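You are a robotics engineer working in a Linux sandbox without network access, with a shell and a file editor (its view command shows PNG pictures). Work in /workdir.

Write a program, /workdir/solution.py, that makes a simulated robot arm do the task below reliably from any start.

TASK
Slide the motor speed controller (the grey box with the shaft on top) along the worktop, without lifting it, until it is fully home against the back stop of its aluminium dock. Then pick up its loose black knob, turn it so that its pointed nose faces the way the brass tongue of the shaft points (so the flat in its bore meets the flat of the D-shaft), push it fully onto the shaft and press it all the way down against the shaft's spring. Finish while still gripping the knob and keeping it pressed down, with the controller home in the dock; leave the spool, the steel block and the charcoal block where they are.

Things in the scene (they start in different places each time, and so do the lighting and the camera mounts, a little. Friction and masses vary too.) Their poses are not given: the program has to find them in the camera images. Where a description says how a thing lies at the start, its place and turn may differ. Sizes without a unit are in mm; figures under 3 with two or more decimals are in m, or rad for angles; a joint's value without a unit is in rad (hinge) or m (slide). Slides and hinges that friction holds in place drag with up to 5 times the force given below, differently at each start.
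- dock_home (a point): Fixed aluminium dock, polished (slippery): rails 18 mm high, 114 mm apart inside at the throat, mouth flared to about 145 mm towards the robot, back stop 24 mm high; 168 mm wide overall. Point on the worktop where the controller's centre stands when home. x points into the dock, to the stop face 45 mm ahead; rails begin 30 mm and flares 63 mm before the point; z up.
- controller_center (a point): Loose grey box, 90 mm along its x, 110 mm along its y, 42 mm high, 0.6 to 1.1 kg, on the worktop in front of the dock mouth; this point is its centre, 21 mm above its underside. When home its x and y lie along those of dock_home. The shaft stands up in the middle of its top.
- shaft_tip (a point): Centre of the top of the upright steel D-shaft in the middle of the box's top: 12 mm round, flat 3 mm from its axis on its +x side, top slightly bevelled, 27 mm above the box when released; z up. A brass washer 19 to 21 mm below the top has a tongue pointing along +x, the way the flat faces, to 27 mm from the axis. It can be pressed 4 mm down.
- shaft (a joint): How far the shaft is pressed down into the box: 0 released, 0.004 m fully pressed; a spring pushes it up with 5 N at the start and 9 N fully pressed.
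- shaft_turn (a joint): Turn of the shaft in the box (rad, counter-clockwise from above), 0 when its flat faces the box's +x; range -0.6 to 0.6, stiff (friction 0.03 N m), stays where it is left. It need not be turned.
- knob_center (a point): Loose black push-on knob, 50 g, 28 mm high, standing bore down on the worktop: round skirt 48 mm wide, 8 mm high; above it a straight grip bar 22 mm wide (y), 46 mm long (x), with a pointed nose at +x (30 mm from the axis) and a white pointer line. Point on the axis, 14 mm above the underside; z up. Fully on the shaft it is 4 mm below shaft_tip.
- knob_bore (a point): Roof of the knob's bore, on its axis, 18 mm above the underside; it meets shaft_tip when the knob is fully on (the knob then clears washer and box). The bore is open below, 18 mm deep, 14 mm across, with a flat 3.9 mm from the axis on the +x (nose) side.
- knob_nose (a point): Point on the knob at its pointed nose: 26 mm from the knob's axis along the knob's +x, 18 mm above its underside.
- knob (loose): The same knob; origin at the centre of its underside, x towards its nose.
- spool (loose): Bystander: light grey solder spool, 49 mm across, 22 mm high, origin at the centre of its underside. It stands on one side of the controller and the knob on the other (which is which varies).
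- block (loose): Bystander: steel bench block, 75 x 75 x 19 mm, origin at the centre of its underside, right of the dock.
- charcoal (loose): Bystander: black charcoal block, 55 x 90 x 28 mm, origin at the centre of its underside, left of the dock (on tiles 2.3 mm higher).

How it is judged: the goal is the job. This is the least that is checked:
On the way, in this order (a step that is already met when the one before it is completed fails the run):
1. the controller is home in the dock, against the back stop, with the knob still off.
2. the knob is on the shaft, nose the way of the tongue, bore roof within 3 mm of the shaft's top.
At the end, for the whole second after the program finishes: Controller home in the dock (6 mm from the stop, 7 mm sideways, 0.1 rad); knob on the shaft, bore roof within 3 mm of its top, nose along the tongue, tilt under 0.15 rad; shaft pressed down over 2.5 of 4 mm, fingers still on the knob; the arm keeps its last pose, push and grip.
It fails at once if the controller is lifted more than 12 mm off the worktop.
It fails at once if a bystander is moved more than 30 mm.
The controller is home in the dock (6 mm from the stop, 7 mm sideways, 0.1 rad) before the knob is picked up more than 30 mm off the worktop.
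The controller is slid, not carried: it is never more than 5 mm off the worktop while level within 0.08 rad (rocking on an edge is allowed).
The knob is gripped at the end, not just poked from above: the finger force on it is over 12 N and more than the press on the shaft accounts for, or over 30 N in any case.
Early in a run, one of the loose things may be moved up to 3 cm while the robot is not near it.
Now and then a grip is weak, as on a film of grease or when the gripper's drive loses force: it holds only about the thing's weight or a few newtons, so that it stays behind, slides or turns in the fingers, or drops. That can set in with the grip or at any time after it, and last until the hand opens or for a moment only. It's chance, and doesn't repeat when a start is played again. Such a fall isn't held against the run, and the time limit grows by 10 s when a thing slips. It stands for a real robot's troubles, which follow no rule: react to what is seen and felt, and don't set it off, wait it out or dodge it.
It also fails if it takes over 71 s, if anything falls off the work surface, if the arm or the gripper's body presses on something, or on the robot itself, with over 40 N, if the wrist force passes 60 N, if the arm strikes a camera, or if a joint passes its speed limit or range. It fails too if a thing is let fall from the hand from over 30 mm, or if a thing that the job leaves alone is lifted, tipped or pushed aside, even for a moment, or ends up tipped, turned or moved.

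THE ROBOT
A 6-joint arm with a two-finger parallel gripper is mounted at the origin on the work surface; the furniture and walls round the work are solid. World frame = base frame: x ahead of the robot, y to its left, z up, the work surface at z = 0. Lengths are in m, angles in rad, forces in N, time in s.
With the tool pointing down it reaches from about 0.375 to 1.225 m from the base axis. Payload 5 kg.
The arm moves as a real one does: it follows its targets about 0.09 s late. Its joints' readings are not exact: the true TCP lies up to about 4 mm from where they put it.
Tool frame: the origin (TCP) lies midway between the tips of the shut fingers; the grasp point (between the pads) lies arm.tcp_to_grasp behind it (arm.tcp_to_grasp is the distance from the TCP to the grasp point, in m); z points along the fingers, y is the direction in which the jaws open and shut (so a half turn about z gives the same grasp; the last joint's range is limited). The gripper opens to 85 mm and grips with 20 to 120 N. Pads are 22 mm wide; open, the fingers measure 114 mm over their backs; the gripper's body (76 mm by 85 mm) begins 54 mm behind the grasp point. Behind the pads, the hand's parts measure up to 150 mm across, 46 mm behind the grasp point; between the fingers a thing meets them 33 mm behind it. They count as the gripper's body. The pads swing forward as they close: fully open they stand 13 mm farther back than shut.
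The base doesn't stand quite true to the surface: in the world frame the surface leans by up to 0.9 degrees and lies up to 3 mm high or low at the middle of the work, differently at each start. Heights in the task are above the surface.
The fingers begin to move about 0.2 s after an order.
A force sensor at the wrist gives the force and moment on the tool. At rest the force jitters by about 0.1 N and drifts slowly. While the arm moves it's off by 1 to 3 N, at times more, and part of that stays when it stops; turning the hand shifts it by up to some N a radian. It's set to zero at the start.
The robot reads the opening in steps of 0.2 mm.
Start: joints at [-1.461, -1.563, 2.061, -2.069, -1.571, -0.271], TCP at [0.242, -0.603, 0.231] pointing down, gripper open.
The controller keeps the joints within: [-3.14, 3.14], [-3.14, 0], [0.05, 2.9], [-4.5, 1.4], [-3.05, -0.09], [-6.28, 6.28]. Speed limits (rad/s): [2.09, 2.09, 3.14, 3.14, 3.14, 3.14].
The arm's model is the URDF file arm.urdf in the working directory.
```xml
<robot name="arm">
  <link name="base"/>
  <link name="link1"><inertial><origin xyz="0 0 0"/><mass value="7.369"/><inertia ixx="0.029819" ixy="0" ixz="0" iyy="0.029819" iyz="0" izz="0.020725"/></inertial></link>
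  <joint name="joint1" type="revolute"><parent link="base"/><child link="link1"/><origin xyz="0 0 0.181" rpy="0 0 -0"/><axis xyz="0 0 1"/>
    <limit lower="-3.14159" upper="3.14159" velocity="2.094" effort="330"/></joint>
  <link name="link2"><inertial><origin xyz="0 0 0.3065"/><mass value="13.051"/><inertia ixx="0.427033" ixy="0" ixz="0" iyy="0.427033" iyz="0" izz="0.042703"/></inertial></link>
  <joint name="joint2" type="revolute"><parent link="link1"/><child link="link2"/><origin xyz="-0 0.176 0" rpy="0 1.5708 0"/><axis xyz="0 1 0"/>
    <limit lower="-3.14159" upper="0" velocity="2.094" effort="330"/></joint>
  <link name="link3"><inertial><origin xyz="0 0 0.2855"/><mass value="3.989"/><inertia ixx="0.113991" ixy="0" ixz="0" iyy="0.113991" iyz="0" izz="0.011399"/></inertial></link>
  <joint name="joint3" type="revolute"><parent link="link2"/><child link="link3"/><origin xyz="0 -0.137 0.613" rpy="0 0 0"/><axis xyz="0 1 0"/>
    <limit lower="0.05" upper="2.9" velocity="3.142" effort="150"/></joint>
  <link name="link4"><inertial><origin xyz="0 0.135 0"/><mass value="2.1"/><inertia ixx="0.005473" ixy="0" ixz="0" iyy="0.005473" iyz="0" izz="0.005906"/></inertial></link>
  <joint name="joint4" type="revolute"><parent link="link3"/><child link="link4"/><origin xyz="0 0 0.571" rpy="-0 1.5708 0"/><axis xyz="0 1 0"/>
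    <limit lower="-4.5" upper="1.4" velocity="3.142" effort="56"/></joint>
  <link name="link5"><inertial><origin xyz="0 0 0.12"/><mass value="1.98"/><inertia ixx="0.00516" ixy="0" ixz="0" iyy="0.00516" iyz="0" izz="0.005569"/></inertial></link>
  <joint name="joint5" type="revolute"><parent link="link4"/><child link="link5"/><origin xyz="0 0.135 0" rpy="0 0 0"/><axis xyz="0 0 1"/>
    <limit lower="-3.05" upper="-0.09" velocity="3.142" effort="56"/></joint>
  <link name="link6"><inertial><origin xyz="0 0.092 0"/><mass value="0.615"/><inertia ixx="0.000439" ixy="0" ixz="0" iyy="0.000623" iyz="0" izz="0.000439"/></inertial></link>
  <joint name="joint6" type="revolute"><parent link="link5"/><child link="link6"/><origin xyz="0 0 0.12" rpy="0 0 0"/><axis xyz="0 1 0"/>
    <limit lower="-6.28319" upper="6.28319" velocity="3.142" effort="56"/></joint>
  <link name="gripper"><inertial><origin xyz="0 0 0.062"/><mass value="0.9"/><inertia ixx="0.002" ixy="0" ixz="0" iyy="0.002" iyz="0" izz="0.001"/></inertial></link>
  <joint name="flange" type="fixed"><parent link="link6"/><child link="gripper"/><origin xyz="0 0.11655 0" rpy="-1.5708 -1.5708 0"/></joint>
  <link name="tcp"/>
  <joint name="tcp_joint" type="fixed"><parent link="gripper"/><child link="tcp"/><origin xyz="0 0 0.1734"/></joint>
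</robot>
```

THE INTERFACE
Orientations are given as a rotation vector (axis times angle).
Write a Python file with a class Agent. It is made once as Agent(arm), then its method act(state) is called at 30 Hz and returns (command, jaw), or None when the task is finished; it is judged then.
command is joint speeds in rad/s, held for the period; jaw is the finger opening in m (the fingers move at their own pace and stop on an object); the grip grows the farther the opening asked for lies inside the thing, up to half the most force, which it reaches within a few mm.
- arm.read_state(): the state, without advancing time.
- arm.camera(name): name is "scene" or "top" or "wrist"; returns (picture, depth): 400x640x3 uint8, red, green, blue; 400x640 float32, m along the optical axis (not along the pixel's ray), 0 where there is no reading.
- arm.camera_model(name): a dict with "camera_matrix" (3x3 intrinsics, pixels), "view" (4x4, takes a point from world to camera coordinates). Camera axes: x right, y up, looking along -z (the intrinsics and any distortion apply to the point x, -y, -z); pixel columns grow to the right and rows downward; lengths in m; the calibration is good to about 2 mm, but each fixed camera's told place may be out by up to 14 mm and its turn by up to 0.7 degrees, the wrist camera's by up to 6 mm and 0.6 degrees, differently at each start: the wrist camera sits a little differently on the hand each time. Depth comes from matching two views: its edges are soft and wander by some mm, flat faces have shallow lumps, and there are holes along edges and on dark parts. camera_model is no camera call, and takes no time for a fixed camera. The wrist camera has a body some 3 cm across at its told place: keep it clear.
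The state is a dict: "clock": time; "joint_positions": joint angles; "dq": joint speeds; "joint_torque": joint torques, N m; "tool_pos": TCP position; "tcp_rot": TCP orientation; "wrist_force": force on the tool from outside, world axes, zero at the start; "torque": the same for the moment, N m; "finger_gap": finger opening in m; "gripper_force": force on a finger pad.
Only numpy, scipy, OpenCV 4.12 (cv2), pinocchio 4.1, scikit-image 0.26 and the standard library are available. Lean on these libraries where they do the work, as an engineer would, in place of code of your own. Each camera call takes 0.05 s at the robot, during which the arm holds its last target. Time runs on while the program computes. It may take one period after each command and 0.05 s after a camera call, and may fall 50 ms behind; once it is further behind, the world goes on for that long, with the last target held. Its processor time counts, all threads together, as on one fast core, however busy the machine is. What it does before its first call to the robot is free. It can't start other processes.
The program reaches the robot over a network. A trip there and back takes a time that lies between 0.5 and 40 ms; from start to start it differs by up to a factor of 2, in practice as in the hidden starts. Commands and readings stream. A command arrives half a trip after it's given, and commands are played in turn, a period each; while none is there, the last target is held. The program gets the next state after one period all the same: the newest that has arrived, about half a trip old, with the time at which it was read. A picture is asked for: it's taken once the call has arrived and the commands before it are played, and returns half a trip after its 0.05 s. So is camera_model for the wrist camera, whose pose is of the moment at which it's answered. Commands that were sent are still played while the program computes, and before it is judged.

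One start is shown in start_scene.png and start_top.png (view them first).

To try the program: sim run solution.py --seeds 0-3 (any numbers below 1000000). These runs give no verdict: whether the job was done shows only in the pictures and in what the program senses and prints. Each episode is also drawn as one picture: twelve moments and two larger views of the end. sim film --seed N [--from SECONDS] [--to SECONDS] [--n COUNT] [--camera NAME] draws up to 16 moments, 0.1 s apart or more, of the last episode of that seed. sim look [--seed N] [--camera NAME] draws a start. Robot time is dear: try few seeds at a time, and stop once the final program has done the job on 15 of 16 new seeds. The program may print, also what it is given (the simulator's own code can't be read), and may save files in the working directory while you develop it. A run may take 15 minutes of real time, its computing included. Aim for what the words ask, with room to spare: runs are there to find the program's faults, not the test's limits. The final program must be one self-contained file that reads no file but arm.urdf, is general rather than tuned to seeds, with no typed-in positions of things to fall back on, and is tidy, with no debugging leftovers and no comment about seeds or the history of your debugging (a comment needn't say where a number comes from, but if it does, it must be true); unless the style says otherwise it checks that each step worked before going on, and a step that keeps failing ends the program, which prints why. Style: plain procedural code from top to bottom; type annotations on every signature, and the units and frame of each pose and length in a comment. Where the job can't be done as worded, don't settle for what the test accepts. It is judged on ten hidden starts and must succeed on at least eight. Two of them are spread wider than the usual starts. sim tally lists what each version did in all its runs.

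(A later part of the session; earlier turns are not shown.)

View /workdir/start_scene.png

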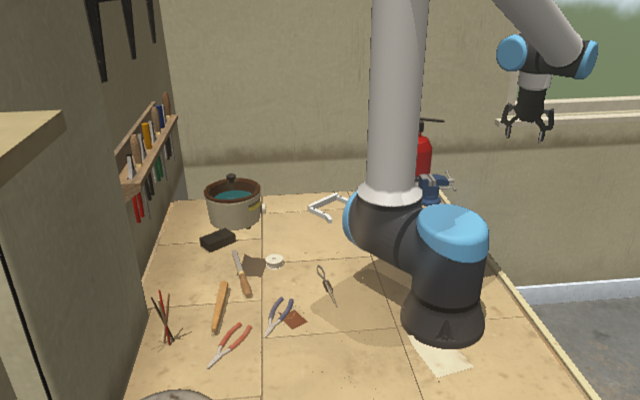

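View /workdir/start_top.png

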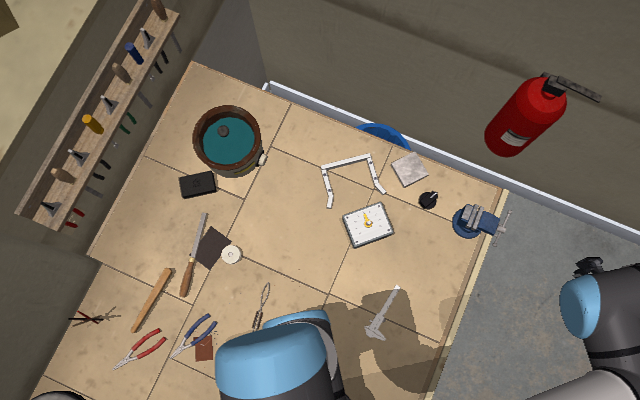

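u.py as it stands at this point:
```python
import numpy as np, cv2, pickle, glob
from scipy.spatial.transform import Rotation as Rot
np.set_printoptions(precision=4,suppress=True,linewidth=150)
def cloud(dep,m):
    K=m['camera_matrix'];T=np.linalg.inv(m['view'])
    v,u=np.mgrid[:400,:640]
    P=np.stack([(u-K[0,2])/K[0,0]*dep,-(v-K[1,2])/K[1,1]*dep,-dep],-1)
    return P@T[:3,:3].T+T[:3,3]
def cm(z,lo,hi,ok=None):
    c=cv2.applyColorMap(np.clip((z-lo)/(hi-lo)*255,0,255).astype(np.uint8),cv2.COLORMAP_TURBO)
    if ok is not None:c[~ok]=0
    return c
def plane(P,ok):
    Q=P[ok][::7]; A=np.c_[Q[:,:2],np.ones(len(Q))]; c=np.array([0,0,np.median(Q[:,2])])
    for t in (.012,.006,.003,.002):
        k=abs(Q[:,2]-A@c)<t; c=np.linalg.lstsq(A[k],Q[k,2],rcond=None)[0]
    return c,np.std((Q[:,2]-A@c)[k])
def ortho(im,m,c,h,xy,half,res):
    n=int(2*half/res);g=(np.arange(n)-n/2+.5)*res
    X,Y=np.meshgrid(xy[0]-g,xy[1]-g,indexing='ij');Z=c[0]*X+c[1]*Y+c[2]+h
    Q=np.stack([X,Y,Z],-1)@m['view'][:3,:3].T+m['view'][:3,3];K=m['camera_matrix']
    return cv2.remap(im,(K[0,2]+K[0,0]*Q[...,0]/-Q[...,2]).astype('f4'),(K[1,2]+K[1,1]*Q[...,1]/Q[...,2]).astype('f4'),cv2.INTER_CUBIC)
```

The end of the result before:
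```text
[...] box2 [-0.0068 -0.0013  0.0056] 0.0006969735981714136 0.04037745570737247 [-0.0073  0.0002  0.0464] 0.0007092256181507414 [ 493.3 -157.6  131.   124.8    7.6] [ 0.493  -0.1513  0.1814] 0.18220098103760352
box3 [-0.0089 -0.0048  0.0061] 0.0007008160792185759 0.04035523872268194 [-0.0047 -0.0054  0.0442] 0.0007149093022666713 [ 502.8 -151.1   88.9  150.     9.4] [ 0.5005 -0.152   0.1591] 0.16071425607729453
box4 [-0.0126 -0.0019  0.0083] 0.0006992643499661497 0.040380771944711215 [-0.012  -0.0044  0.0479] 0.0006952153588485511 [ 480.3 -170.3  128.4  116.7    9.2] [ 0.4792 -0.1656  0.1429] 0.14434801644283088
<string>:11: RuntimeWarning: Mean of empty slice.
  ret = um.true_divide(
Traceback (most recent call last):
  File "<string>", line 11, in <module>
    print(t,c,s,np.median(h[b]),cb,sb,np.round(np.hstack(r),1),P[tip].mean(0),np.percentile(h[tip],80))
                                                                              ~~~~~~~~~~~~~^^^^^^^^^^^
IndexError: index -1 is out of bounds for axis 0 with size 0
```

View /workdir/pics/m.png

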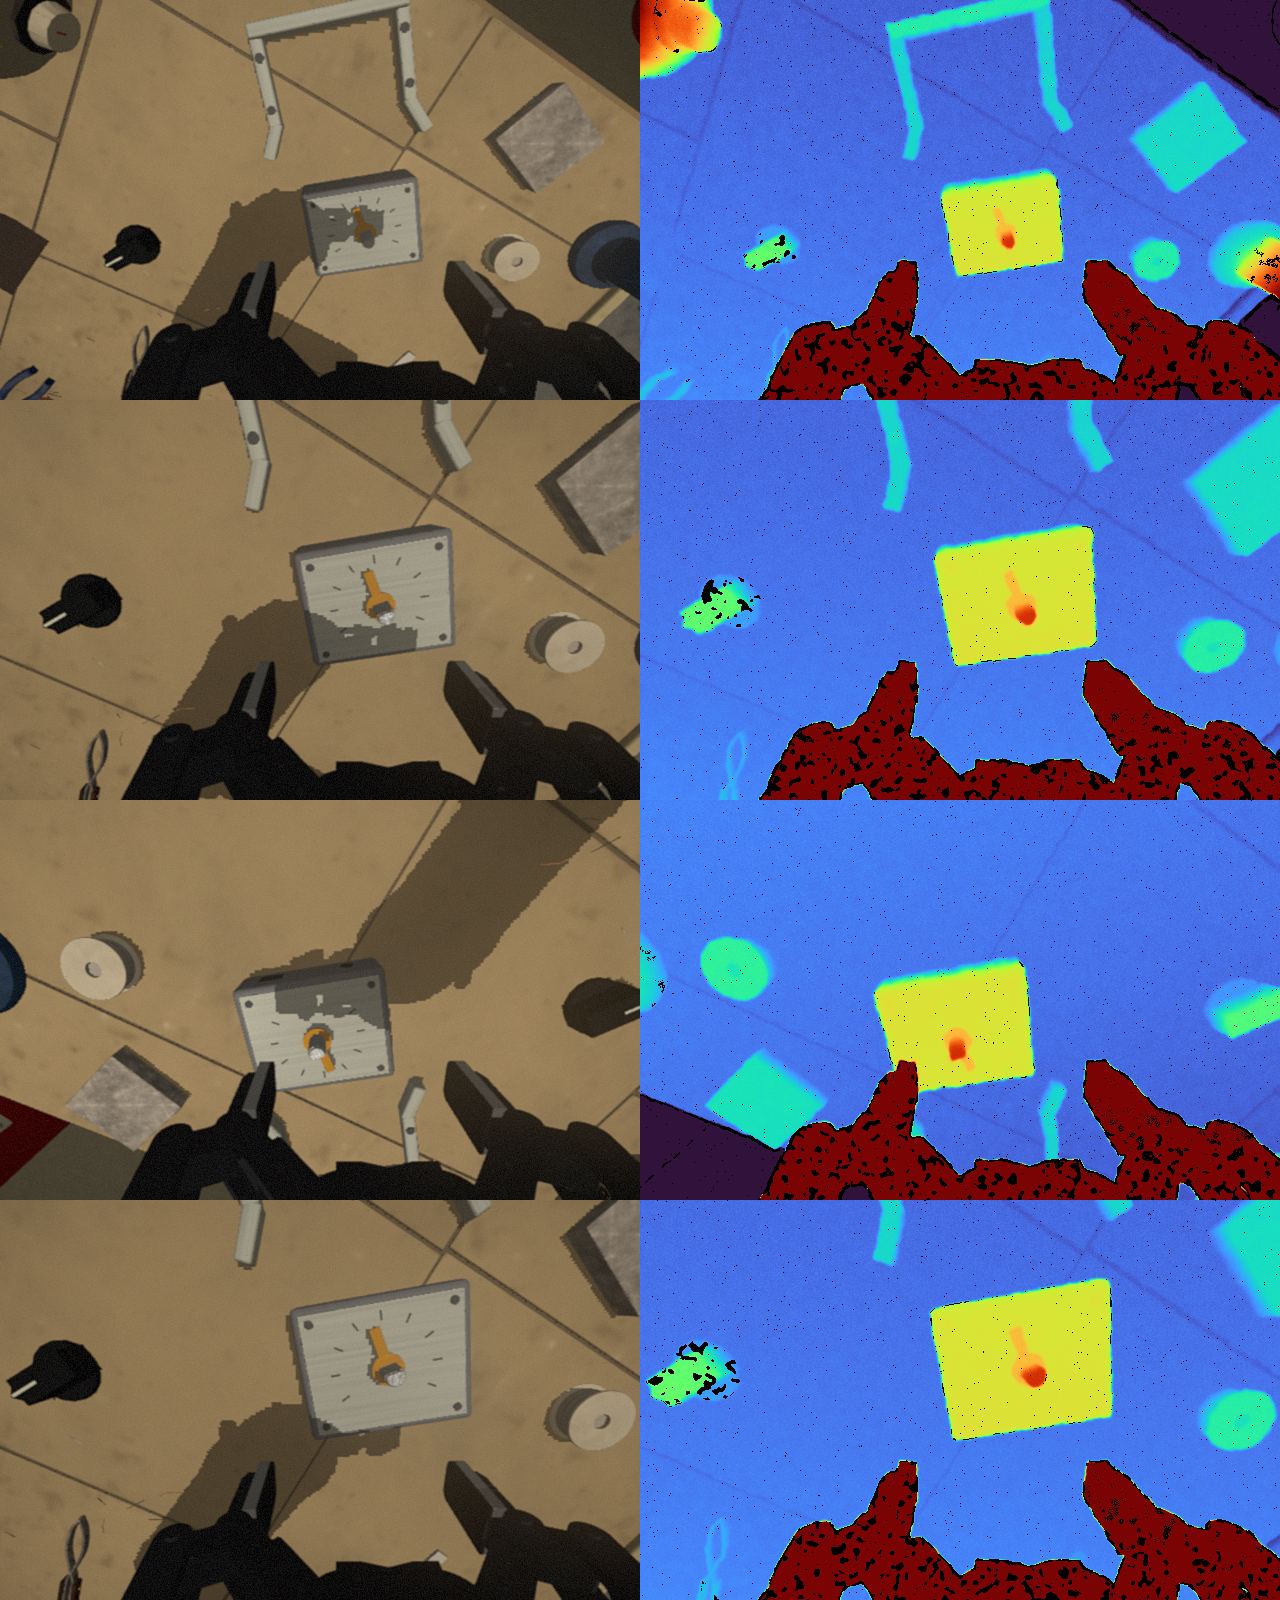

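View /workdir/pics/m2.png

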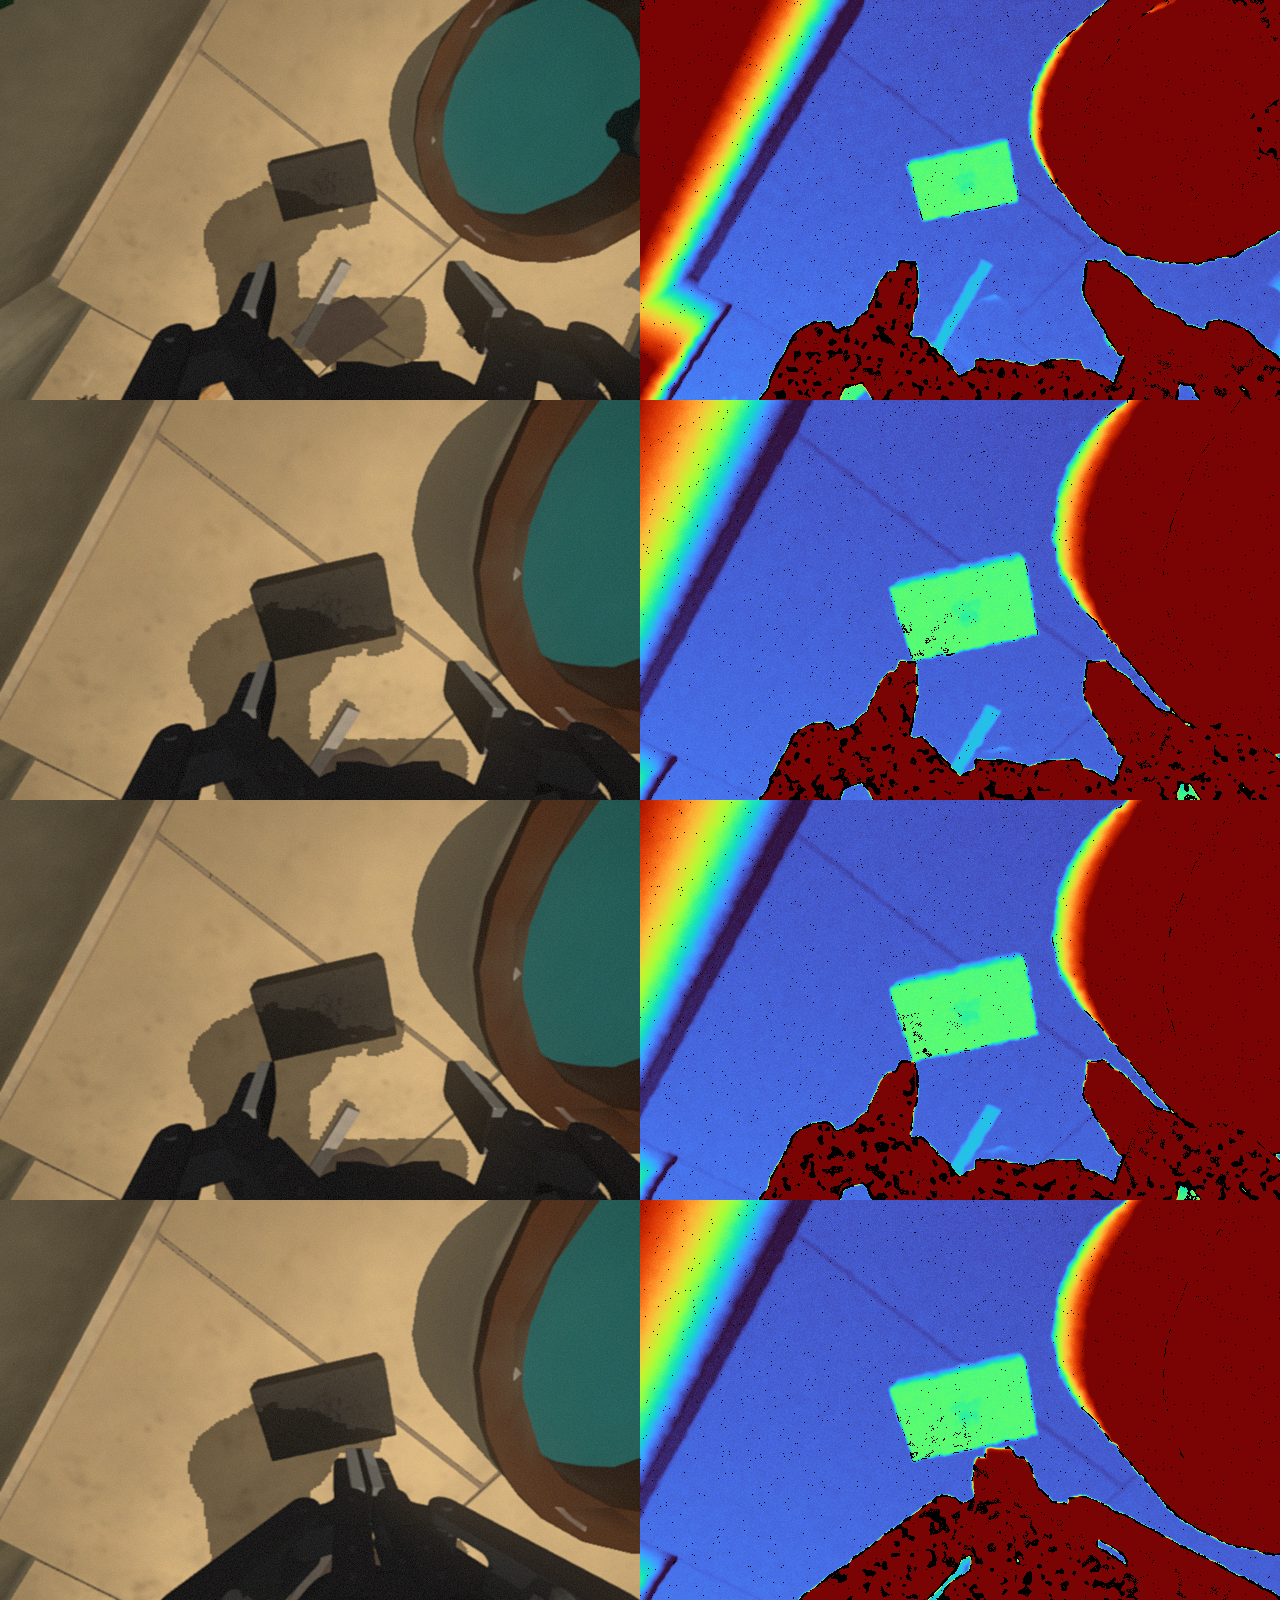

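```bash
cd /workdir; cat > a1.py <<'E'
from u import *
from scipy import ndimage as ndi
V,L=pickle.load(open('d/w1.pkl','rb'))
o=[]
for t,im,dep,m,T in V[:6]:
  P=cloud(dep,m);c,s=plane(P,(dep>0)&(abs(P[...,2])<.02));h=P[...,2]-P[...,:2]@c[:2]-c[2]
  b=(dep>0)&(abs(h-.041)<.004);l,n=ndi.label(b);b=l==np.argmax(np.bincount(l.ravel())[1:])+1
  r=cv2.minAreaRect((P[b][:,:2]*1e3).astype('f4'));cb,sb=plane(P,b)
  tip=(dep>0)&(h>.062)&(h<.075)&(np.hypot(P[...,0]-r[0][0]/1e3,P[...,1]-r[0][1]/1e3)<.012)
  print(t,c,np.median(h[b]),cb,np.round(np.hstack(r),1),P[tip].mean(0),np.percentile(h[tip],80))
  o.append(ortho(im[...,::-1].copy(),m,cb,.008,np.array(r[0])/1e3,.05,.00025))
cv2.imwrite('pics/m.png',np.vstack([np.hstack(o[:3]),np.hstack(o[3:])]))
t,im,dep,m,T=V[0];P=cloud(dep,m);c,s=plane(P,(dep>0)&(abs(P[...,2])<.02))
a=ortho(im[...,::-1].copy(),m,c,.02,[.63,-.13],.125,.0005)
o=[a]
for k in (0,9):
  t,im,dep,m,T=V[k];P=(cloud(dep,m)[dep>0]-T[:3,3])@T[:3,:3];P=P[(P[:,2]<.02)&(P[:,2]>-.07)]*1e3
  c=np.zeros((500,500,3),'u1')
  for p in P:
    if abs(p[1])<80 and abs(p[0])<40: c[int(220+p[2]*3) if p[2]>-70 else 0,int(250+p[1]*3)]=255; c[int(380+p[0]*3)-1,int(250+p[1]*3)]=(0,255,255) if p[2]>-30 else 60
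  c[220]=c[380]=c[:,250]=(0,0,255);o.append(c)
cv2.imwrite('pics/m2.png',np.hstack(o))
im,dep,m=pickle.load(open('d/top1.pk','rb'));P=cloud(dep,m)
print('pot',np.percentile(P[80:150,200:270,2][dep[80:150,200:270]>0],[50,90,99]),'vise',np.percentile(P[200:240,455:515,2][dep[200:240,455:515]>0],[50,90,99]))
E
python3 a1.py
```

View /workdir/pics/m.png

View /workdir/pics/m2.png

```text
box0 [-0.0104  0.001   0.0074] 0.040329534871064034 [-0.0126  0.0022  0.049 ] [ 505.3 -159.3   89.6  107.5    9. ] [ 0.505  -0.1596  0.0673] 0.06643338104570747
box1 [-0.0104  0.0011  0.0077] 0.04035105263128635 [-0.0131 -0.0007  0.0491] [ 503.7 -159.1   89.6  107.9    9.3] [ 0.5039 -0.1593  0.0679] 0.06687208291485414
box2 [-0.0068 -0.0013  0.0056] 0.040358620647847204 [-0.0067  0.0006  0.0462] [ 509.9 -162.8   88.5  109.2   10. ] [ 0.5089 -0.1636  0.0681] 0.06695633395525902
box3 [-0.0089 -0.0048  0.0061] 0.04033444534898889 [-0.0041 -0.0051  0.044 ] [ 506.  -168.1   90.1  108.     9.9] [ 0.505  -0.1688  0.0679] 0.06692469425309236
box4 [-0.0126 -0.0019  0.0083] 0.04035851356170381 [-0.0112 -0.0043  0.0475] [ 500.4 -163.6   87.8  110.3    9.4] [ 0.4995 -0.1627  0.0679] 0.06687421387803406
box5 [-0.0108  0.0009  0.008 ] 0.0403667589200287 [-0.0123 -0.0009  0.0489] [ 503.6 -158.8   88.3  108.2    9.4] [ 0.5035 -0.1588  0.0682] 0.06701158341822262
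pot [0.0791 0.1083 0.1457] vise [0.0066 0.0814 0.0877]
```

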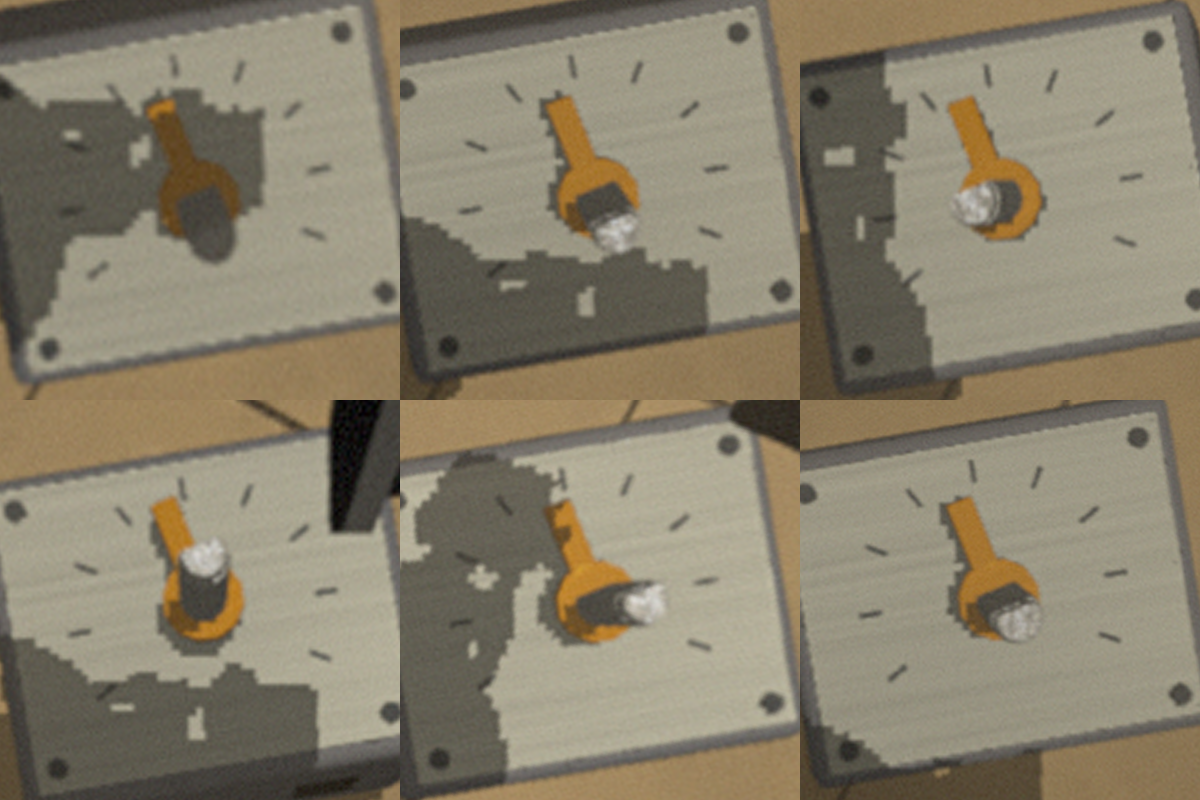

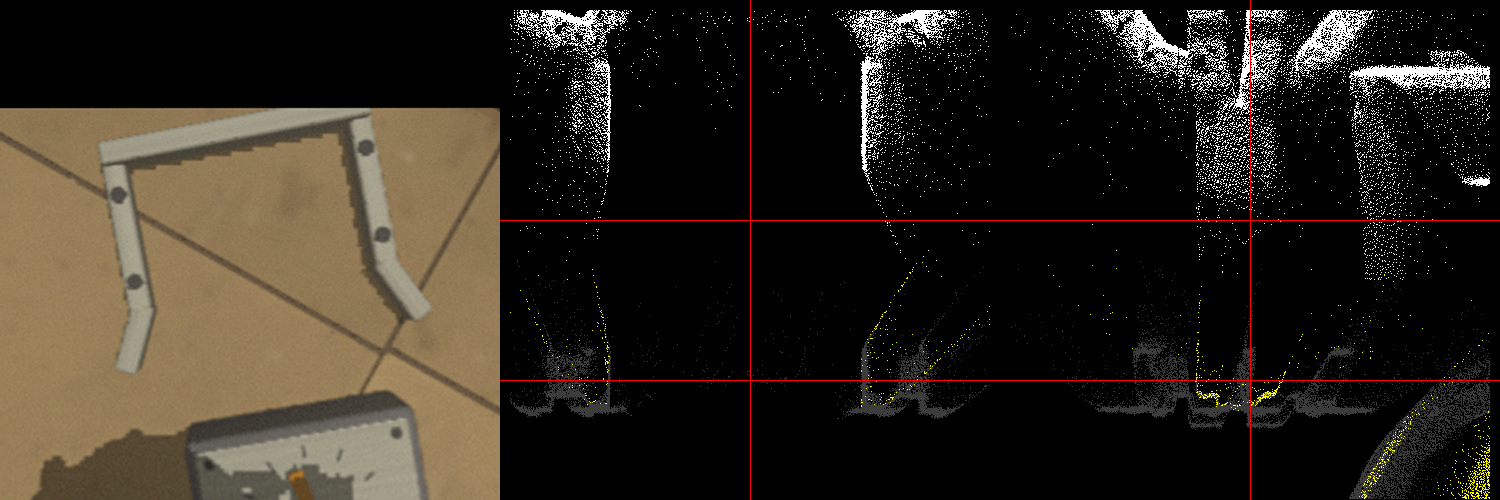

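```bash
cd /workdir; cat > part1.py <<'E'
"""Slide the speed controller into its dock, then fit its knob and hold it pressed down.

Lengths are in m, angles in rad, forces in N, times in s. "World" is the robot's base frame.
A pose is a 4x4 matrix; a planar pose is (x, y, yaw) in the world. A "height" is measured up
from the worktop that the camera sees. Every step that moves the arm is a generator that
yields one command per control period.
"""
from collections.abc import Callable, Generator
from dataclasses import dataclass, field
from typing import Any

import cv2
import numpy as np
import pinocchio as pin
from scipy import ndimage
from scipy.optimize import least_squares
from scipy.spatial.transform import Rotation

Array = np.ndarray
Command = tuple[Array, float]  # joint speeds (rad/s), finger opening (m)
Steps = Generator[Command, None, Any]

PERIOD = 1 / 30  # s
JOINT_SPEED = np.array([1.3, 1.3, 1.8, 1.8, 1.8, 2.4])  # rad/s, the most that is asked for
JAW_OPEN = 0.085  # m
PAD_HALF_WIDTH = 0.011  # m, along tool x

BOX_SIZE = np.array([0.090, 0.110])  # m, along the box's x and y
BOX_HEIGHT = 0.042  # m
WASHER_RISE = 0.008  # m, top of the washer above the top of the box
SHAFT_RISE = 0.027  # m, tip of the released shaft above the top of the box
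SHAFT_TRAVEL = 0.004  # m
SKIRT_RADIUS = 0.024  # m
SKIRT_HEIGHT = 0.008  # m
KNOB_HEIGHT = 0.028  # m
BORE_DEPTH = 0.018  # m
# Centre line of the dock's flares, rails and back stop; m, dock frame.
DOCK_LINE = np.array([[-0.061, 0.078], [-0.030, 0.0625], [0.0505, 0.0625],
                      [0.0505, -0.0625], [-0.030, -0.0625], [-0.061, -0.078]])


class StepFailed(Exception):
    """A step cannot be completed; the message says why."""


@dataclass
class Robot:
    """The link to the arm and what has been asked of it."""
    arm: Any
    model: pin.Model
    data: pin.Data
    state: dict[str, Any] = field(default_factory=dict)
    target: Array = field(default_factory=lambda: np.zeros(6))  # rad, joint targets
    jaw: float = JAW_OPEN  # m, opening asked for
    lens: Array = field(default_factory=lambda: np.eye(3))  # pixels, wrist camera intrinsics
    mount: Array = field(default_factory=lambda: np.eye(4))  # m, wrist camera pose, tool frame


@dataclass
class View:
    """One picture with its depth."""
    rgb: Array
    points: Array  # m, world, one per pixel; NaN without a reading
    height: Array  # m above the worktop, one per pixel; NaN without a reading
    plane: Array  # the worktop: world z = plane . (x, y, 1), m
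    lens: Array  # pixels, intrinsics
    camera: Array  # m, camera pose, world


# ---------------------------------------------------------------- geometry

def wrap(angle: float) -> float:
    """The same angle within [-pi, pi)."""
    return (angle + np.pi) % (2 * np.pi) - np.pi


def heading(yaw: float) -> Array:
    """Level unit vector (x, y) for a yaw."""
    return np.array([np.cos(yaw), np.sin(yaw)])


def turn(xy: Array, yaw: float) -> Array:
    """Planar points turned about their origin."""
    c, s = np.cos(yaw), np.sin(yaw)
    return xy @ np.array([[c, s], [-s, c]])


def to_local(frame: Array, xy: Array) -> Array:
    """World points (m) in the frame given by a planar pose."""
    return turn(xy - frame[:2], -frame[2])


def to_world(frame: Array, xy: Array) -> Array:
    """Points (m) of the frame given by a planar pose, in the world."""
    return turn(np.asarray(xy), frame[2]) + frame[:2]


def apply(pose: Array, points: Array) -> Array:
    """Points (m) of a pose's own frame, in the frame that the pose is given in."""
    return points @ pose[:3, :3].T + pose[:3, 3]


def above(plane: Array, xy: Array, height: float | Array) -> Array:
    """World points (m) at a height (m) over the worktop points xy (m, world)."""
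    return np.concatenate([xy, (xy @ plane[:2] + plane[2] + height)[..., None]], axis=-1)


def upright(plane: Array, xy: Array, height: float, yaw: float) -> Array:
    """World pose at a height (m) over xy (m, world), its z along the worktop's normal."""
    pose = np.eye(4)
    pose[:3, :3] = Rotation.from_rotvec([plane[1], -plane[0], 0]).as_matrix() @ \
        Rotation.from_euler("z", yaw).as_matrix()
    pose[:3, 3] = above(plane, np.asarray(xy), height)
    return pose


def hand_down(plane: Array, xy: Array, height: float, yaw: float, lean: float = 0.0) -> Array:
    """World TCP pose pointing at the worktop, tool x along yaw, the tips leading by lean."""
    pose = upright(plane, xy, height, yaw)
    pose[:3, :3] = pose[:3, :3] @ Rotation.from_euler("YX", [-lean, np.pi]).as_matrix()
    return pose


def shifted(pose: Array, offset: Array | list[float]) -> Array:
    """A world pose moved by an offset (m, world)."""
    moved = pose.copy()
    moved[:3, 3] += offset
    return moved


def yaw_of(pose: Array) -> float:
    """Yaw of a world pose's x axis."""
    return float(np.arctan2(pose[1, 0], pose[0, 0]))


# ---------------------------------------------------------------- motion

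def tool_pose(bot: Robot, joints: Array) -> Array:
    """World TCP pose (m) for joint angles."""
    pin.framesForwardKinematics(bot.model, bot.data, joints)
    return bot.data.oMf[bot.model.getFrameId("tcp")].homogeneous.copy()


def measured_pose(bot: Robot) -> Array:
    """World TCP pose (m) by the joints' readings."""
    return tool_pose(bot, bot.state["joint_positions"])


def target_pose(bot: Robot) -> Array:
    """World TCP pose (m) last asked for."""
    return tool_pose(bot, bot.target)


def solve_joints(bot: Robot, pose: Array) -> Array:
    """Joint angles near the present target for a world TCP pose (m)."""
    joints = bot.target.copy()
    for _ in range(50):
        now = tool_pose(bot, joints)
        error = np.r_[pose[:3, 3] - now[:3, 3], pin.log3(pose[:3, :3] @ now[:3, :3].T)]
        if np.abs(error).max() < 1e-6:
            return joints
        jacobian = pin.computeFrameJacobian(bot.model, bot.data, joints, bot.model.getFrameId("tcp"),
                                            pin.LOCAL_WORLD_ALIGNED)
        step = np.linalg.solve(jacobian, error)
        joints += step * min(1.0, 0.4 / np.abs(step).max())
    raise StepFailed(f"the arm cannot reach {pose[:3, 3].round(3)}")


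def command(bot: Robot, joints: Array) -> Command:
    """The command that takes the target to these joint angles, as far as the speed allows."""
    speed = (joints - bot.target) / PERIOD
    speed /= max(1.0, np.abs(speed / JOINT_SPEED).max() / 1.1)
    bot.target = bot.target + speed * PERIOD
    return speed, bot.jaw


def hold(bot: Robot, seconds: float) -> Steps:
    """Keep the arm's target."""
    for _ in range(round(seconds / PERIOD)):
        yield command(bot, bot.target)


def rest_force(bot: Robot, settle: float = 0.3) -> Steps:
    """Let the arm settle and return the mean wrist force (N, world)."""
    yield from hold(bot, settle)
    readings = []
    for _ in range(4):
        yield command(bot, bot.target)
        readings.append(bot.state["wrist_force"])
    return np.mean(readings, axis=0)


def move(bot: Robot, goal: Array, speed: float = 0.35,
         stop: Callable[[], bool] = lambda: False) -> Steps:
    """Move in a straight line to a world TCP pose (m) at a peak speed (m/s).

    Returns whether stop() ended the move early.
    """
    start = target_pose(bot)
    offset = goal[:3, 3] - start[:3, 3]
    spin = wrap(yaw_of(goal) - yaw_of(start))
    change = solve_joints(bot, goal) - bot.target
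    if abs(bot.target[5] + change[5]) > 5.8:  # go the long way round to spare the last joint
        spin -= np.copysign(2 * np.pi, spin)
        change[5] -= np.copysign(2 * np.pi, change[5])
    tilt = pin.log3(start[:3, :3].T @ pin.exp3(np.array([0, 0, -spin])) @ goal[:3, :3])
    length = np.linalg.norm(offset)
    seconds = max(np.pi / 2 * length / speed, np.pi / 2 * np.abs(change / JOINT_SPEED).max(),
                  2.0 * np.sqrt(length), 0.2)
    count = int(np.ceil(seconds / PERIOD))
    for share in (1 - np.cos(np.pi * np.arange(1, count + 1) / count)) / 2:
        if stop():
            return True
        pose = shifted(start, share * offset)
        pose[:3, :3] = pin.exp3(np.array([0, 0, share * spin])) @ start[:3, :3] @ pin.exp3(share * tilt)
        yield command(bot, solve_joints(bot, pose))
    return False


def rise(bot: Robot, z: float) -> Steps:
    """Go straight up until the TCP is at least at world z (m)."""
    pose = target_pose(bot)
    if pose[2, 3] < z - 0.001:
        yield from move(bot, shifted(pose, [0, 0, z - pose[2, 3]]))


def set_jaw(bot: Robot, opening: float) -> Steps:
    """Ask for a finger opening (m) and wait until the fingers stand still."""
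    bot.jaw = opening
    yield from hold(bot, 0.3)
    gaps: list[float] = []
    while len(gaps) < 5 or (np.ptp(gaps[-5:]) > 0.0003 and len(gaps) < 60):
        yield command(bot, bot.target)
        gaps.append(bot.state["finger_gap"])


# ---------------------------------------------------------------- pictures

def fit_worktop(points: Array) -> Array:
    """Plane z = plane . (x, y, 1) (m, world) through the points (m, world) on the worktop."""
    near = points[::5, ::5].reshape(-1, 3)
    near = near[np.abs(near[:, 2]) < 0.03]
    if len(near) < 200:
        raise StepFailed("the worktop is not in view")
    rows = np.c_[near[:, :2], np.ones(len(near))]
    plane = np.array([0, 0, np.median(near[:, 2])])
    for band in (0.012, 0.006, 0.004, 0.003):
        inside = np.abs(near[:, 2] - rows @ plane) < band
        plane = np.linalg.lstsq(rows[inside], near[inside, 2], rcond=None)[0]
    return plane


def make_view(rgb: Array, depth: Array, lens: Array, camera: Array) -> View:
    """Combine a picture and its depth (m) with the camera's world pose (m)."""
    row, column = np.indices(depth.shape, dtype=np.float32)
    z = np.where(depth > 0, depth, np.nan)
    points = apply(camera, np.dstack([(column - lens[0, 2]) / lens[0, 0] * z,
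                                      (lens[1, 2] - row) / lens[1, 1] * z, -z]))
    plane = fit_worktop(points)
    return View(rgb, points, points[..., 2] - points[..., :2] @ plane[:2] - plane[2], plane, lens, camera)


def look_top(bot: Robot) -> View:
    """A view from the fixed camera above the bench."""
    model = bot.arm.camera_model("top")
    return make_view(*bot.arm.camera("top"), model["camera_matrix"], np.linalg.inv(model["view"]))


def look(bot: Robot) -> Steps:
    """Let the arm settle and return a view from the wrist camera."""
    yield from hold(bot, 0.3)
    rgb, depth = bot.arm.camera("wrist")
    bot.state = bot.arm.read_state()
    return make_view(rgb, depth, bot.lens, measured_pose(bot) @ bot.mount)


def project(view: View, points: Array) -> Array:
    """Pixels (column, row) of world points (m)."""
    local = apply(np.linalg.inv(view.camera), points)
    return local[..., :2] / local[..., 2:] * [-view.lens[0, 0], view.lens[1, 1]] + view.lens[:2, 2]


def sample(view: View, image: Array, points: Array) -> Array:
    """Values of a one-channel image at world points (m)."""
    pixels = project(view, points)
    return ndimage.map_coordinates(image, [pixels[..., 1], pixels[..., 0]], order=1, mode="nearest")


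def on_level(view: View, mask: Array, height: float) -> Array:
    """World xy (m) where the masked pixels' rays meet the level at a height (m)."""
    row, column = np.nonzero(mask)
    rays = np.c_[(column - view.lens[0, 2]) / view.lens[0, 0], (view.lens[1, 2] - row) / view.lens[1, 1],
                 -np.ones(len(row))] @ view.camera[:3, :3].T
    normal, eye = np.r_[-view.plane[:2], 1], view.camera[:3, 3]
    return eye[:2] + rays[:, :2] * ((view.plane[2] + height - eye @ normal) / (rays @ normal))[:, None]


def blobs(mask: Array, least: int) -> list[Array]:
    """Masks of the connected parts that have at least so many pixels."""
    count, labels, stats, _ = cv2.connectedComponentsWithStats(mask.astype(np.uint8), connectivity=4)
    return [labels == i for i in range(1, count) if stats[i, cv2.CC_STAT_AREA] >= least]


def bounding_box(xy: Array) -> tuple[Array, Array]:
    """Planar pose (x along the short side) and short and long side (m) of world points (m)."""
    centre, size, degrees = cv2.minAreaRect((xy * 1000).astype(np.float32))
    yaw = np.radians(degrees) + (np.pi / 2 if size[0] > size[1] else 0)
    return np.r_[np.array(centre) / 1000, yaw], np.sort(size) / 1000


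def brassiness(view: View) -> Array:
    """How yellow each pixel is, whatever the light: about 0 for grey and 0.6 for brass."""
    rgb = view.rgb.astype(np.float32)
    return (rgb[..., 0] - rgb[..., 2]) / (rgb[..., 0] + rgb[..., 2] + 10)


def find_box(view: View) -> Array:
    """Planar pose (m, world) of the controller, its x pointing away from the robot."""
    level = (np.abs(view.height - BOX_HEIGHT) < 0.009).astype(np.uint8)
    best, least_error = None, 0.03
    for blob in blobs(cv2.morphologyEx(level, cv2.MORPH_OPEN, np.ones((3, 3))), 600):
        top = blob & (view.height > np.median(view.height[blob]) - 0.006)
        pose, size = bounding_box(view.points[top][:, :2])
        error = np.abs(size - BOX_SIZE).sum()
        if error < least_error and np.nanmax(np.where(ndimage.binary_fill_holes(blob), view.height, 0)) > 0.048:
            best, least_error = pose, error
    if best is None:
        raise StepFailed("the controller is not in view")
    if heading(best[2]) @ best[:2] < 0:
        best[2] += np.pi
    best[2] = wrap(best[2])
    return best


def dock_distance(dock: Array, xy: Array) -> Array:
    """Distance (m) of world points (m) from the centre line of a dock at a planar pose."""
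    offset = to_local(dock, xy)[:, None] - DOCK_LINE[:-1]
    sides = np.diff(DOCK_LINE, axis=0)
    share = np.clip((offset * sides).sum(-1) / (sides ** 2).sum(-1), 0, 1)
    return np.linalg.norm(offset - share[..., None] * sides, axis=-1).min(axis=1)


def search_dock(view: View, box: Array) -> Array:
    """Rough planar pose (m, world) of the dock's home, searched for ahead of the box."""
    cell, half = 0.003, 70  # m per cell, cells from the middle of the grid to its edge
    axis = np.arange(-half, half + 1) * cell
    middle = to_world(box, [0.10, 0])
    grid = np.dstack(np.meshgrid(axis, axis, indexing="ij")) + middle
    height = sample(view, np.nan_to_num(view.height), above(view.plane, grid, 0.018))
    raised = (np.clip(height / 0.012, 0, 1) * (height < 0.032)).astype(np.float32)
    patch = np.dstack(np.meshgrid(axis[half - 36:half + 37], axis[half - 36:half + 37], indexing="ij"))
    best, best_score = box, -1.0
    for yaw in box[2] + np.arange(-0.7, 0.71, 0.07):
        distance = dock_distance(np.array([0, 0, yaw]), patch.reshape(-1, 2)).reshape(patch.shape[:2])
        rail, beside = distance < 0.005, (distance > 0.010) & (distance < 0.020)
        scores = cv2.matchTemplate(raised, (rail / rail.sum() - beside / beside.sum()).astype(np.float32),
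                                   cv2.TM_CCORR)
        i, j = np.unravel_index(scores.argmax(), scores.shape)
        if scores[i, j] > best_score:
            best, best_score = np.r_[grid[i + 36, j + 36], yaw], scores[i, j]
    if best_score < 0.35:
        raise StepFailed("the dock is not in view")
    return best


def fit_dock(view: View, guess: Array) -> Array:
    """Planar pose (m, world) of the dock's home, fitted to the tops of its rails and stop."""
    xy = view.points[(view.height > 0.013) & (view.height < 0.027)][::2, :2]
    dock = guess
    for reach in (0.020, 0.009):
        near = xy[dock_distance(dock, xy) < reach]
        if len(near) < 200:
            raise StepFailed("the dock is not in the wrist camera's view")
        dock = least_squares(dock_distance, dock, args=(near,), loss="soft_l1", f_scale=0.004,
                             x_scale=[1, 1, 15], max_nfev=20).x
    return dock


def knob_candidates(view: View) -> list[Array]:
    """World xy (m) of the raised things of the knob's size, darkest first."""
    value = view.rgb.max(axis=2)
    dark = value < 0.62 * np.median(value[np.abs(view.height) < 0.004])
    raised = (view.height > 0.011) & (view.height < 0.036)
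    mask = cv2.morphologyEx((dark & (raised | np.isnan(view.height))).astype(np.uint8),
                            cv2.MORPH_CLOSE, np.ones((3, 3)))
    found = []
    for blob in blobs(cv2.morphologyEx(mask, cv2.MORPH_OPEN, np.ones((5, 5))), 60):
        pose, size = bounding_box(on_level(view, blob, 0.018))
        if size[0] > 0.016 and 0.030 < size[1] < 0.072 and (blob & raised).sum() > 0.15 * blob.sum():
            colour = np.median(view.rgb[blob], axis=0)
            found.append((colour.max() + 2 * max(0.0, colour[2] - colour[0]), pose[:2]))
    return [xy for _, xy in sorted(found, key=lambda item: item[0])]
E
cat > a2.py <<'E'
from part1 import *
import pickle,time
np.set_printoptions(precision=3,suppress=True,linewidth=150)
o=[]
for i in range(24):
    im,dep,m=pickle.load(open(f'd/top{i}.pk','rb'));t=time.time()
    v=make_view(im,dep,m['camera_matrix'],np.linalg.inv(m['view']));b=find_box(v);d=search_dock(v,b);k=knob_candidates(v)
    print(i,b,d,to_local(d,b[:2]),round(b[2]-d[2],2),k,round(time.time()-t,2))
    c=im[...,::-1].copy()
    cv2.polylines(c,[project(v,above(v.plane,to_world(d,DOCK_LINE),.018)).round().astype('i4')],False,(0,0,255))
    for j,x in enumerate(k): cv2.circle(c,project(v,above(v.plane,x,.018)).astype(int),14,(0,255,0) if j==0 else (255,0,0))
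    o.append(c[90:290,170:530])
cv2.imwrite('pics/m.png',np.vstack([np.hstack(o[i:i+4]) for i in range(0,24,4)]))
E
python3 a2.py
```

View /workdir/pics/m.png

```text
0 [ 0.52   0.02  -0.128] [ 0.647 -0.014 -0.198] [-0.13   0.008] 0.07 [array([0.085, 0.553]), array([ 0.482, -0.321]), array([0.137, 0.726]), array([ 1.051, -0.36 ]), array([0.353, 0.605]), array([ 0.688, -0.695]), array([ 1.029, -0.4  ]), array([ 0.994, -0.457]), array([ 0.95 , -0.537]), array([ 0.433, -0.427])] 0.1
1 [ 0.492 -0.146  0.151] [ 0.63  -0.119  0.151] [-0.14  -0.006] -0.0 [array([0.458, 0.104]), array([ 0.729, -0.6  ]), array([ 0.885, -0.603]), array([ 0.735, -0.863]), array([ 0.95 , -0.498]), array([ 0.847, -0.665]), array([0.755, 0.434]), array([0.308, 0.638]), array([ 0.427, -0.408])] 0.09
2 [ 0.582 -0.037 -0.279] [ 0.714 -0.064 -0.139] [-0.135  0.009] -0.14 [array([0.121, 0.571]), array([ 0.069, -0.065]), array([ 0.491, -0.272]), array([0.139, 0.729]), array([0.089, 0.756]), array([0.262, 0.657]), array([0.372, 0.594]), array([ 1.083, -0.298]), array([ 0.742, -0.886]), array([ 1.049, -0.364]), array([ 0.909, -0.604]), array([ 0.937, -0.562]), array([ 0.722, -0.624]), array([ 0.219, -0.052]), array([ 0.436, -0.428])] 0.13
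3 [ 0.449 -0.082  0.021] [ 0.588 -0.068  0.021] [-0.139 -0.011] -0.0 [array([ 0.502, -0.283]), array([ 1.065, -0.33 ]), array([ 0.746, -0.879]), array([ 1.025, -0.394]), array([ 0.755, -0.622]), array([ 0.434, -0.425])] 0.1
4 [ 0.506 -0.102  0.214] [ 0.643 -0.075  0.214] [-0.139  0.002] -0.0 [array([0.472, 0.148]), array([0.129, 0.729]), array([0.644, 0.483]), array([ 0.893, -0.593]), array([ 0.844, -0.679]), array([0.319, 0.616]), array([ 0.419, -0.422])] 0.1
5 [ 0.423 -0.041 -0.236] [ 0.569 -0.056 -0.096] [-0.146  0.   ] -0.14 [array([0.09 , 0.557]), array([ 1.117, -0.227]), array([ 0.871, -0.654]), array([ 1.   , -0.438]), array([ 0.939, -0.542]), array([ 0.846, -0.693]), array([ 0.442, -0.209]), array([0.724, 0.444]), array([0.214, 0.68 ]), array([ 0.429, -0.425])] 0.1
6 [ 0.409 -0.172 -0.001] [ 0.539 -0.181 -0.001] [-0.13   0.009] -0.0 [array([ 1.112, -0.242]), array([ 1.088, -0.293]), array([ 0.949, -0.529]), array([ 0.352, -0.294]), array([ 0.437, -0.425])] 0.1
7 [ 0.509 -0.086 -0.005] [ 0.645 -0.105 -0.075] [-0.137  0.008] 0.07 [array([ 0.062, -0.075]), array([ 1.06 , -0.343]), array([ 0.753, -0.88 ]), array([0.313, 0.559]), array([ 0.964, -0.516]), array([0.597, 0.517]), array([1.001, 0.294]), array([0.434, 0.036]), array([0.269, 0.644]), array([ 0.448, -0.423])] 0.1
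8 [ 0.494 -0.168  0.052] [ 0.62  -0.15   0.122] [-0.128 -0.002] -0.07 [array([ 0.487, -0.299]), array([0.133, 0.717]), array([ 1.103, -0.259]), array([ 0.716, -0.921]), array([ 0.859, -0.681]), array([ 0.786, -0.619]), array([ 0.43 , -0.434])] 0.1
9 [ 0.503 -0.08   0.14 ] [ 0.638 -0.075  0.07 ] [-0.135  0.005] 0.07 [array([ 0.529, -0.356]), array([ 1.136, -0.213]), array([ 1.088, -0.296]), array([0.139, 0.728]), array([ 0.718, -0.618]), array([ 1.041, -0.374]), array([0.852, 0.369]), array([ 0.44 , -0.424])] 0.1
10 [ 0.502 -0.105 -0.118] [ 0.637 -0.096  0.022] [-0.135 -0.006] -0.14 [array([ 0.59 , -0.304]), array([ 1.092, -0.271]), array([ 1.05 , -0.346]), array([0.969, 0.304]), array([0.323, 0.614]), array([ 0.427, -0.426])] 0.1
11 [ 0.448 -0.102 -0.286] [ 0.589 -0.139 -0.216] [-0.146  0.006] -0.07 [array([0.491, 0.089]), array([0.111, 0.719]), array([ 0.687, -0.65 ]), array([ 0.415, -0.424])] 0.08
12 [ 0.439 -0.098 -0.221] [ 0.581 -0.117 -0.151] [-0.144 -0.003] -0.07 [array([0.564, 0.126]), array([ 1.124, -0.214]), array([ 0.786, -0.78 ]), array([ 0.966, -0.48 ]), array([ 0.929, -0.552]), array([0.992, 0.298]), array([ 0.428, -0.424])] 0.1
13 [ 0.482 -0.123 -0.163] [ 0.622 -0.145 -0.093] [-0.142  0.009] -0.07 [array([0.104, 0.562]), array([0.513, 0.169]), array([ 0.992, -0.454]), array([0.134, 0.728]), array([ 0.702, -0.684]), array([0.86 , 0.372]), array([0.723, 0.459]), array([ 0.44 , -0.412])] 0.09
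14 [ 0.475 -0.099  0.042] [ 0.605 -0.092  0.112] [-0.13   0.007] -0.07 [array([ 0.558, -0.397]), array([ 0.795, -0.778]), array([ 0.754, -0.848]), array([ 0.731, -0.605]), array([ 1.083, -0.28 ]), array([ 1.06 , -0.325]), array([ 1.013, -0.392]), array([ 0.911, -0.579]), array([0.111, 0.737]), array([1.122, 0.224]), array([0.732, 0.451]), array([0.668, 0.488]), array([0.209, 0.691]), array([ 0.431, -0.416])] 0.09
15 [ 0.49  -0.066  0.018] [ 0.629 -0.049  0.088] [-0.14  -0.005] -0.07 [array([ 0.997, -0.428]), array([0.326, 0.612]), array([0.359, 0.242]), array([ 0.437, -0.413])] 0.09
16 [ 0.546 -0.057  0.012] [ 0.685 -0.059 -0.058] [-0.139 -0.006] 0.07 [array([0.065, 0.538]), array([0.52 , 0.125]), array([ 1.106, -0.248]), array([0.883, 0.336]), array([ 0.854, -0.677])] 0.09
17 [ 0.385 -0.147 -0.021] [ 0.527 -0.152 -0.021] [-0.142  0.002] -0.0 [array([0.06, 0.56]), array([ 1.064, -0.301]), array([0.1  , 0.744]), array([0.985, 0.292]), array([ 0.73 , -0.873]), array([0.842, 0.374]), array([0.408, 0.18 ]), array([ 0.414, -0.42 ])] 0.09
18 [ 0.432 -0.056 -0.147] [ 0.561 -0.082 -0.217] [-0.132 -0.002] 0.07 [array([0.496, 0.083]), array([0.122, 0.739]), array([0.856, 0.374]), array([0.333, 0.617]), array([ 0.441, -0.407])] 0.09
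19 [ 0.512 -0.094 -0.167] [ 0.653 -0.123 -0.167] [-0.143  0.005] -0.0 [array([0.426, 0.094]), array([0.713, 0.469]), array([0.58 , 0.547]), array([ 0.447, -0.403])] 0.09
20 [ 0.503 -0.064  0.087] [ 0.648 -0.052  0.017] [-0.145 -0.009] 0.07 [array([ 1.075, -0.302]), array([ 0.714, -0.944]), array([ 1.031, -0.387]), array([ 0.408, -0.338]), array([ 0.431, -0.431])] 0.08
21 [ 0.53  -0.017 -0.259] [ 0.666 -0.052 -0.189] [-0.14   0.009] -0.07 [array([0.099, 0.566]), array([ 1.031, -0.385]), array([ 0.979, -0.476]), array([ 0.631, -0.263]), array([ 0.694, -0.685]), array([0.143, 0.735]), array([1.072, 0.252]), array([0.335, 0.622]), array([ 0.445, -0.411])] 0.09
22 [ 0.5   -0.091  0.208] [ 0.634 -0.095  0.068] [-0.133  0.012] 0.14 [array([0.472, 0.13 ]), array([0.581, 0.514]), array([ 1.049, -0.341]), array([ 0.78 , -0.623]), array([ 0.851, -0.677]), array([ 0.735, -0.883]), array([0.313, 0.607]), array([ 0.425, -0.425])] 0.1
23 [ 0.432 -0.055 -0.217] [ 0.566 -0.082 -0.147] [-0.136  0.008] -0.07 [array([0.134, 0.583]), array([0.527, 0.062]), array([0.515, 0.557]), array([0.337, 0.599]), array([ 1.085, -0.305]), array([ 0.702, -0.946]), array([ 1.012, -0.426]), array([ 0.428, -0.435])] 0.09
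```

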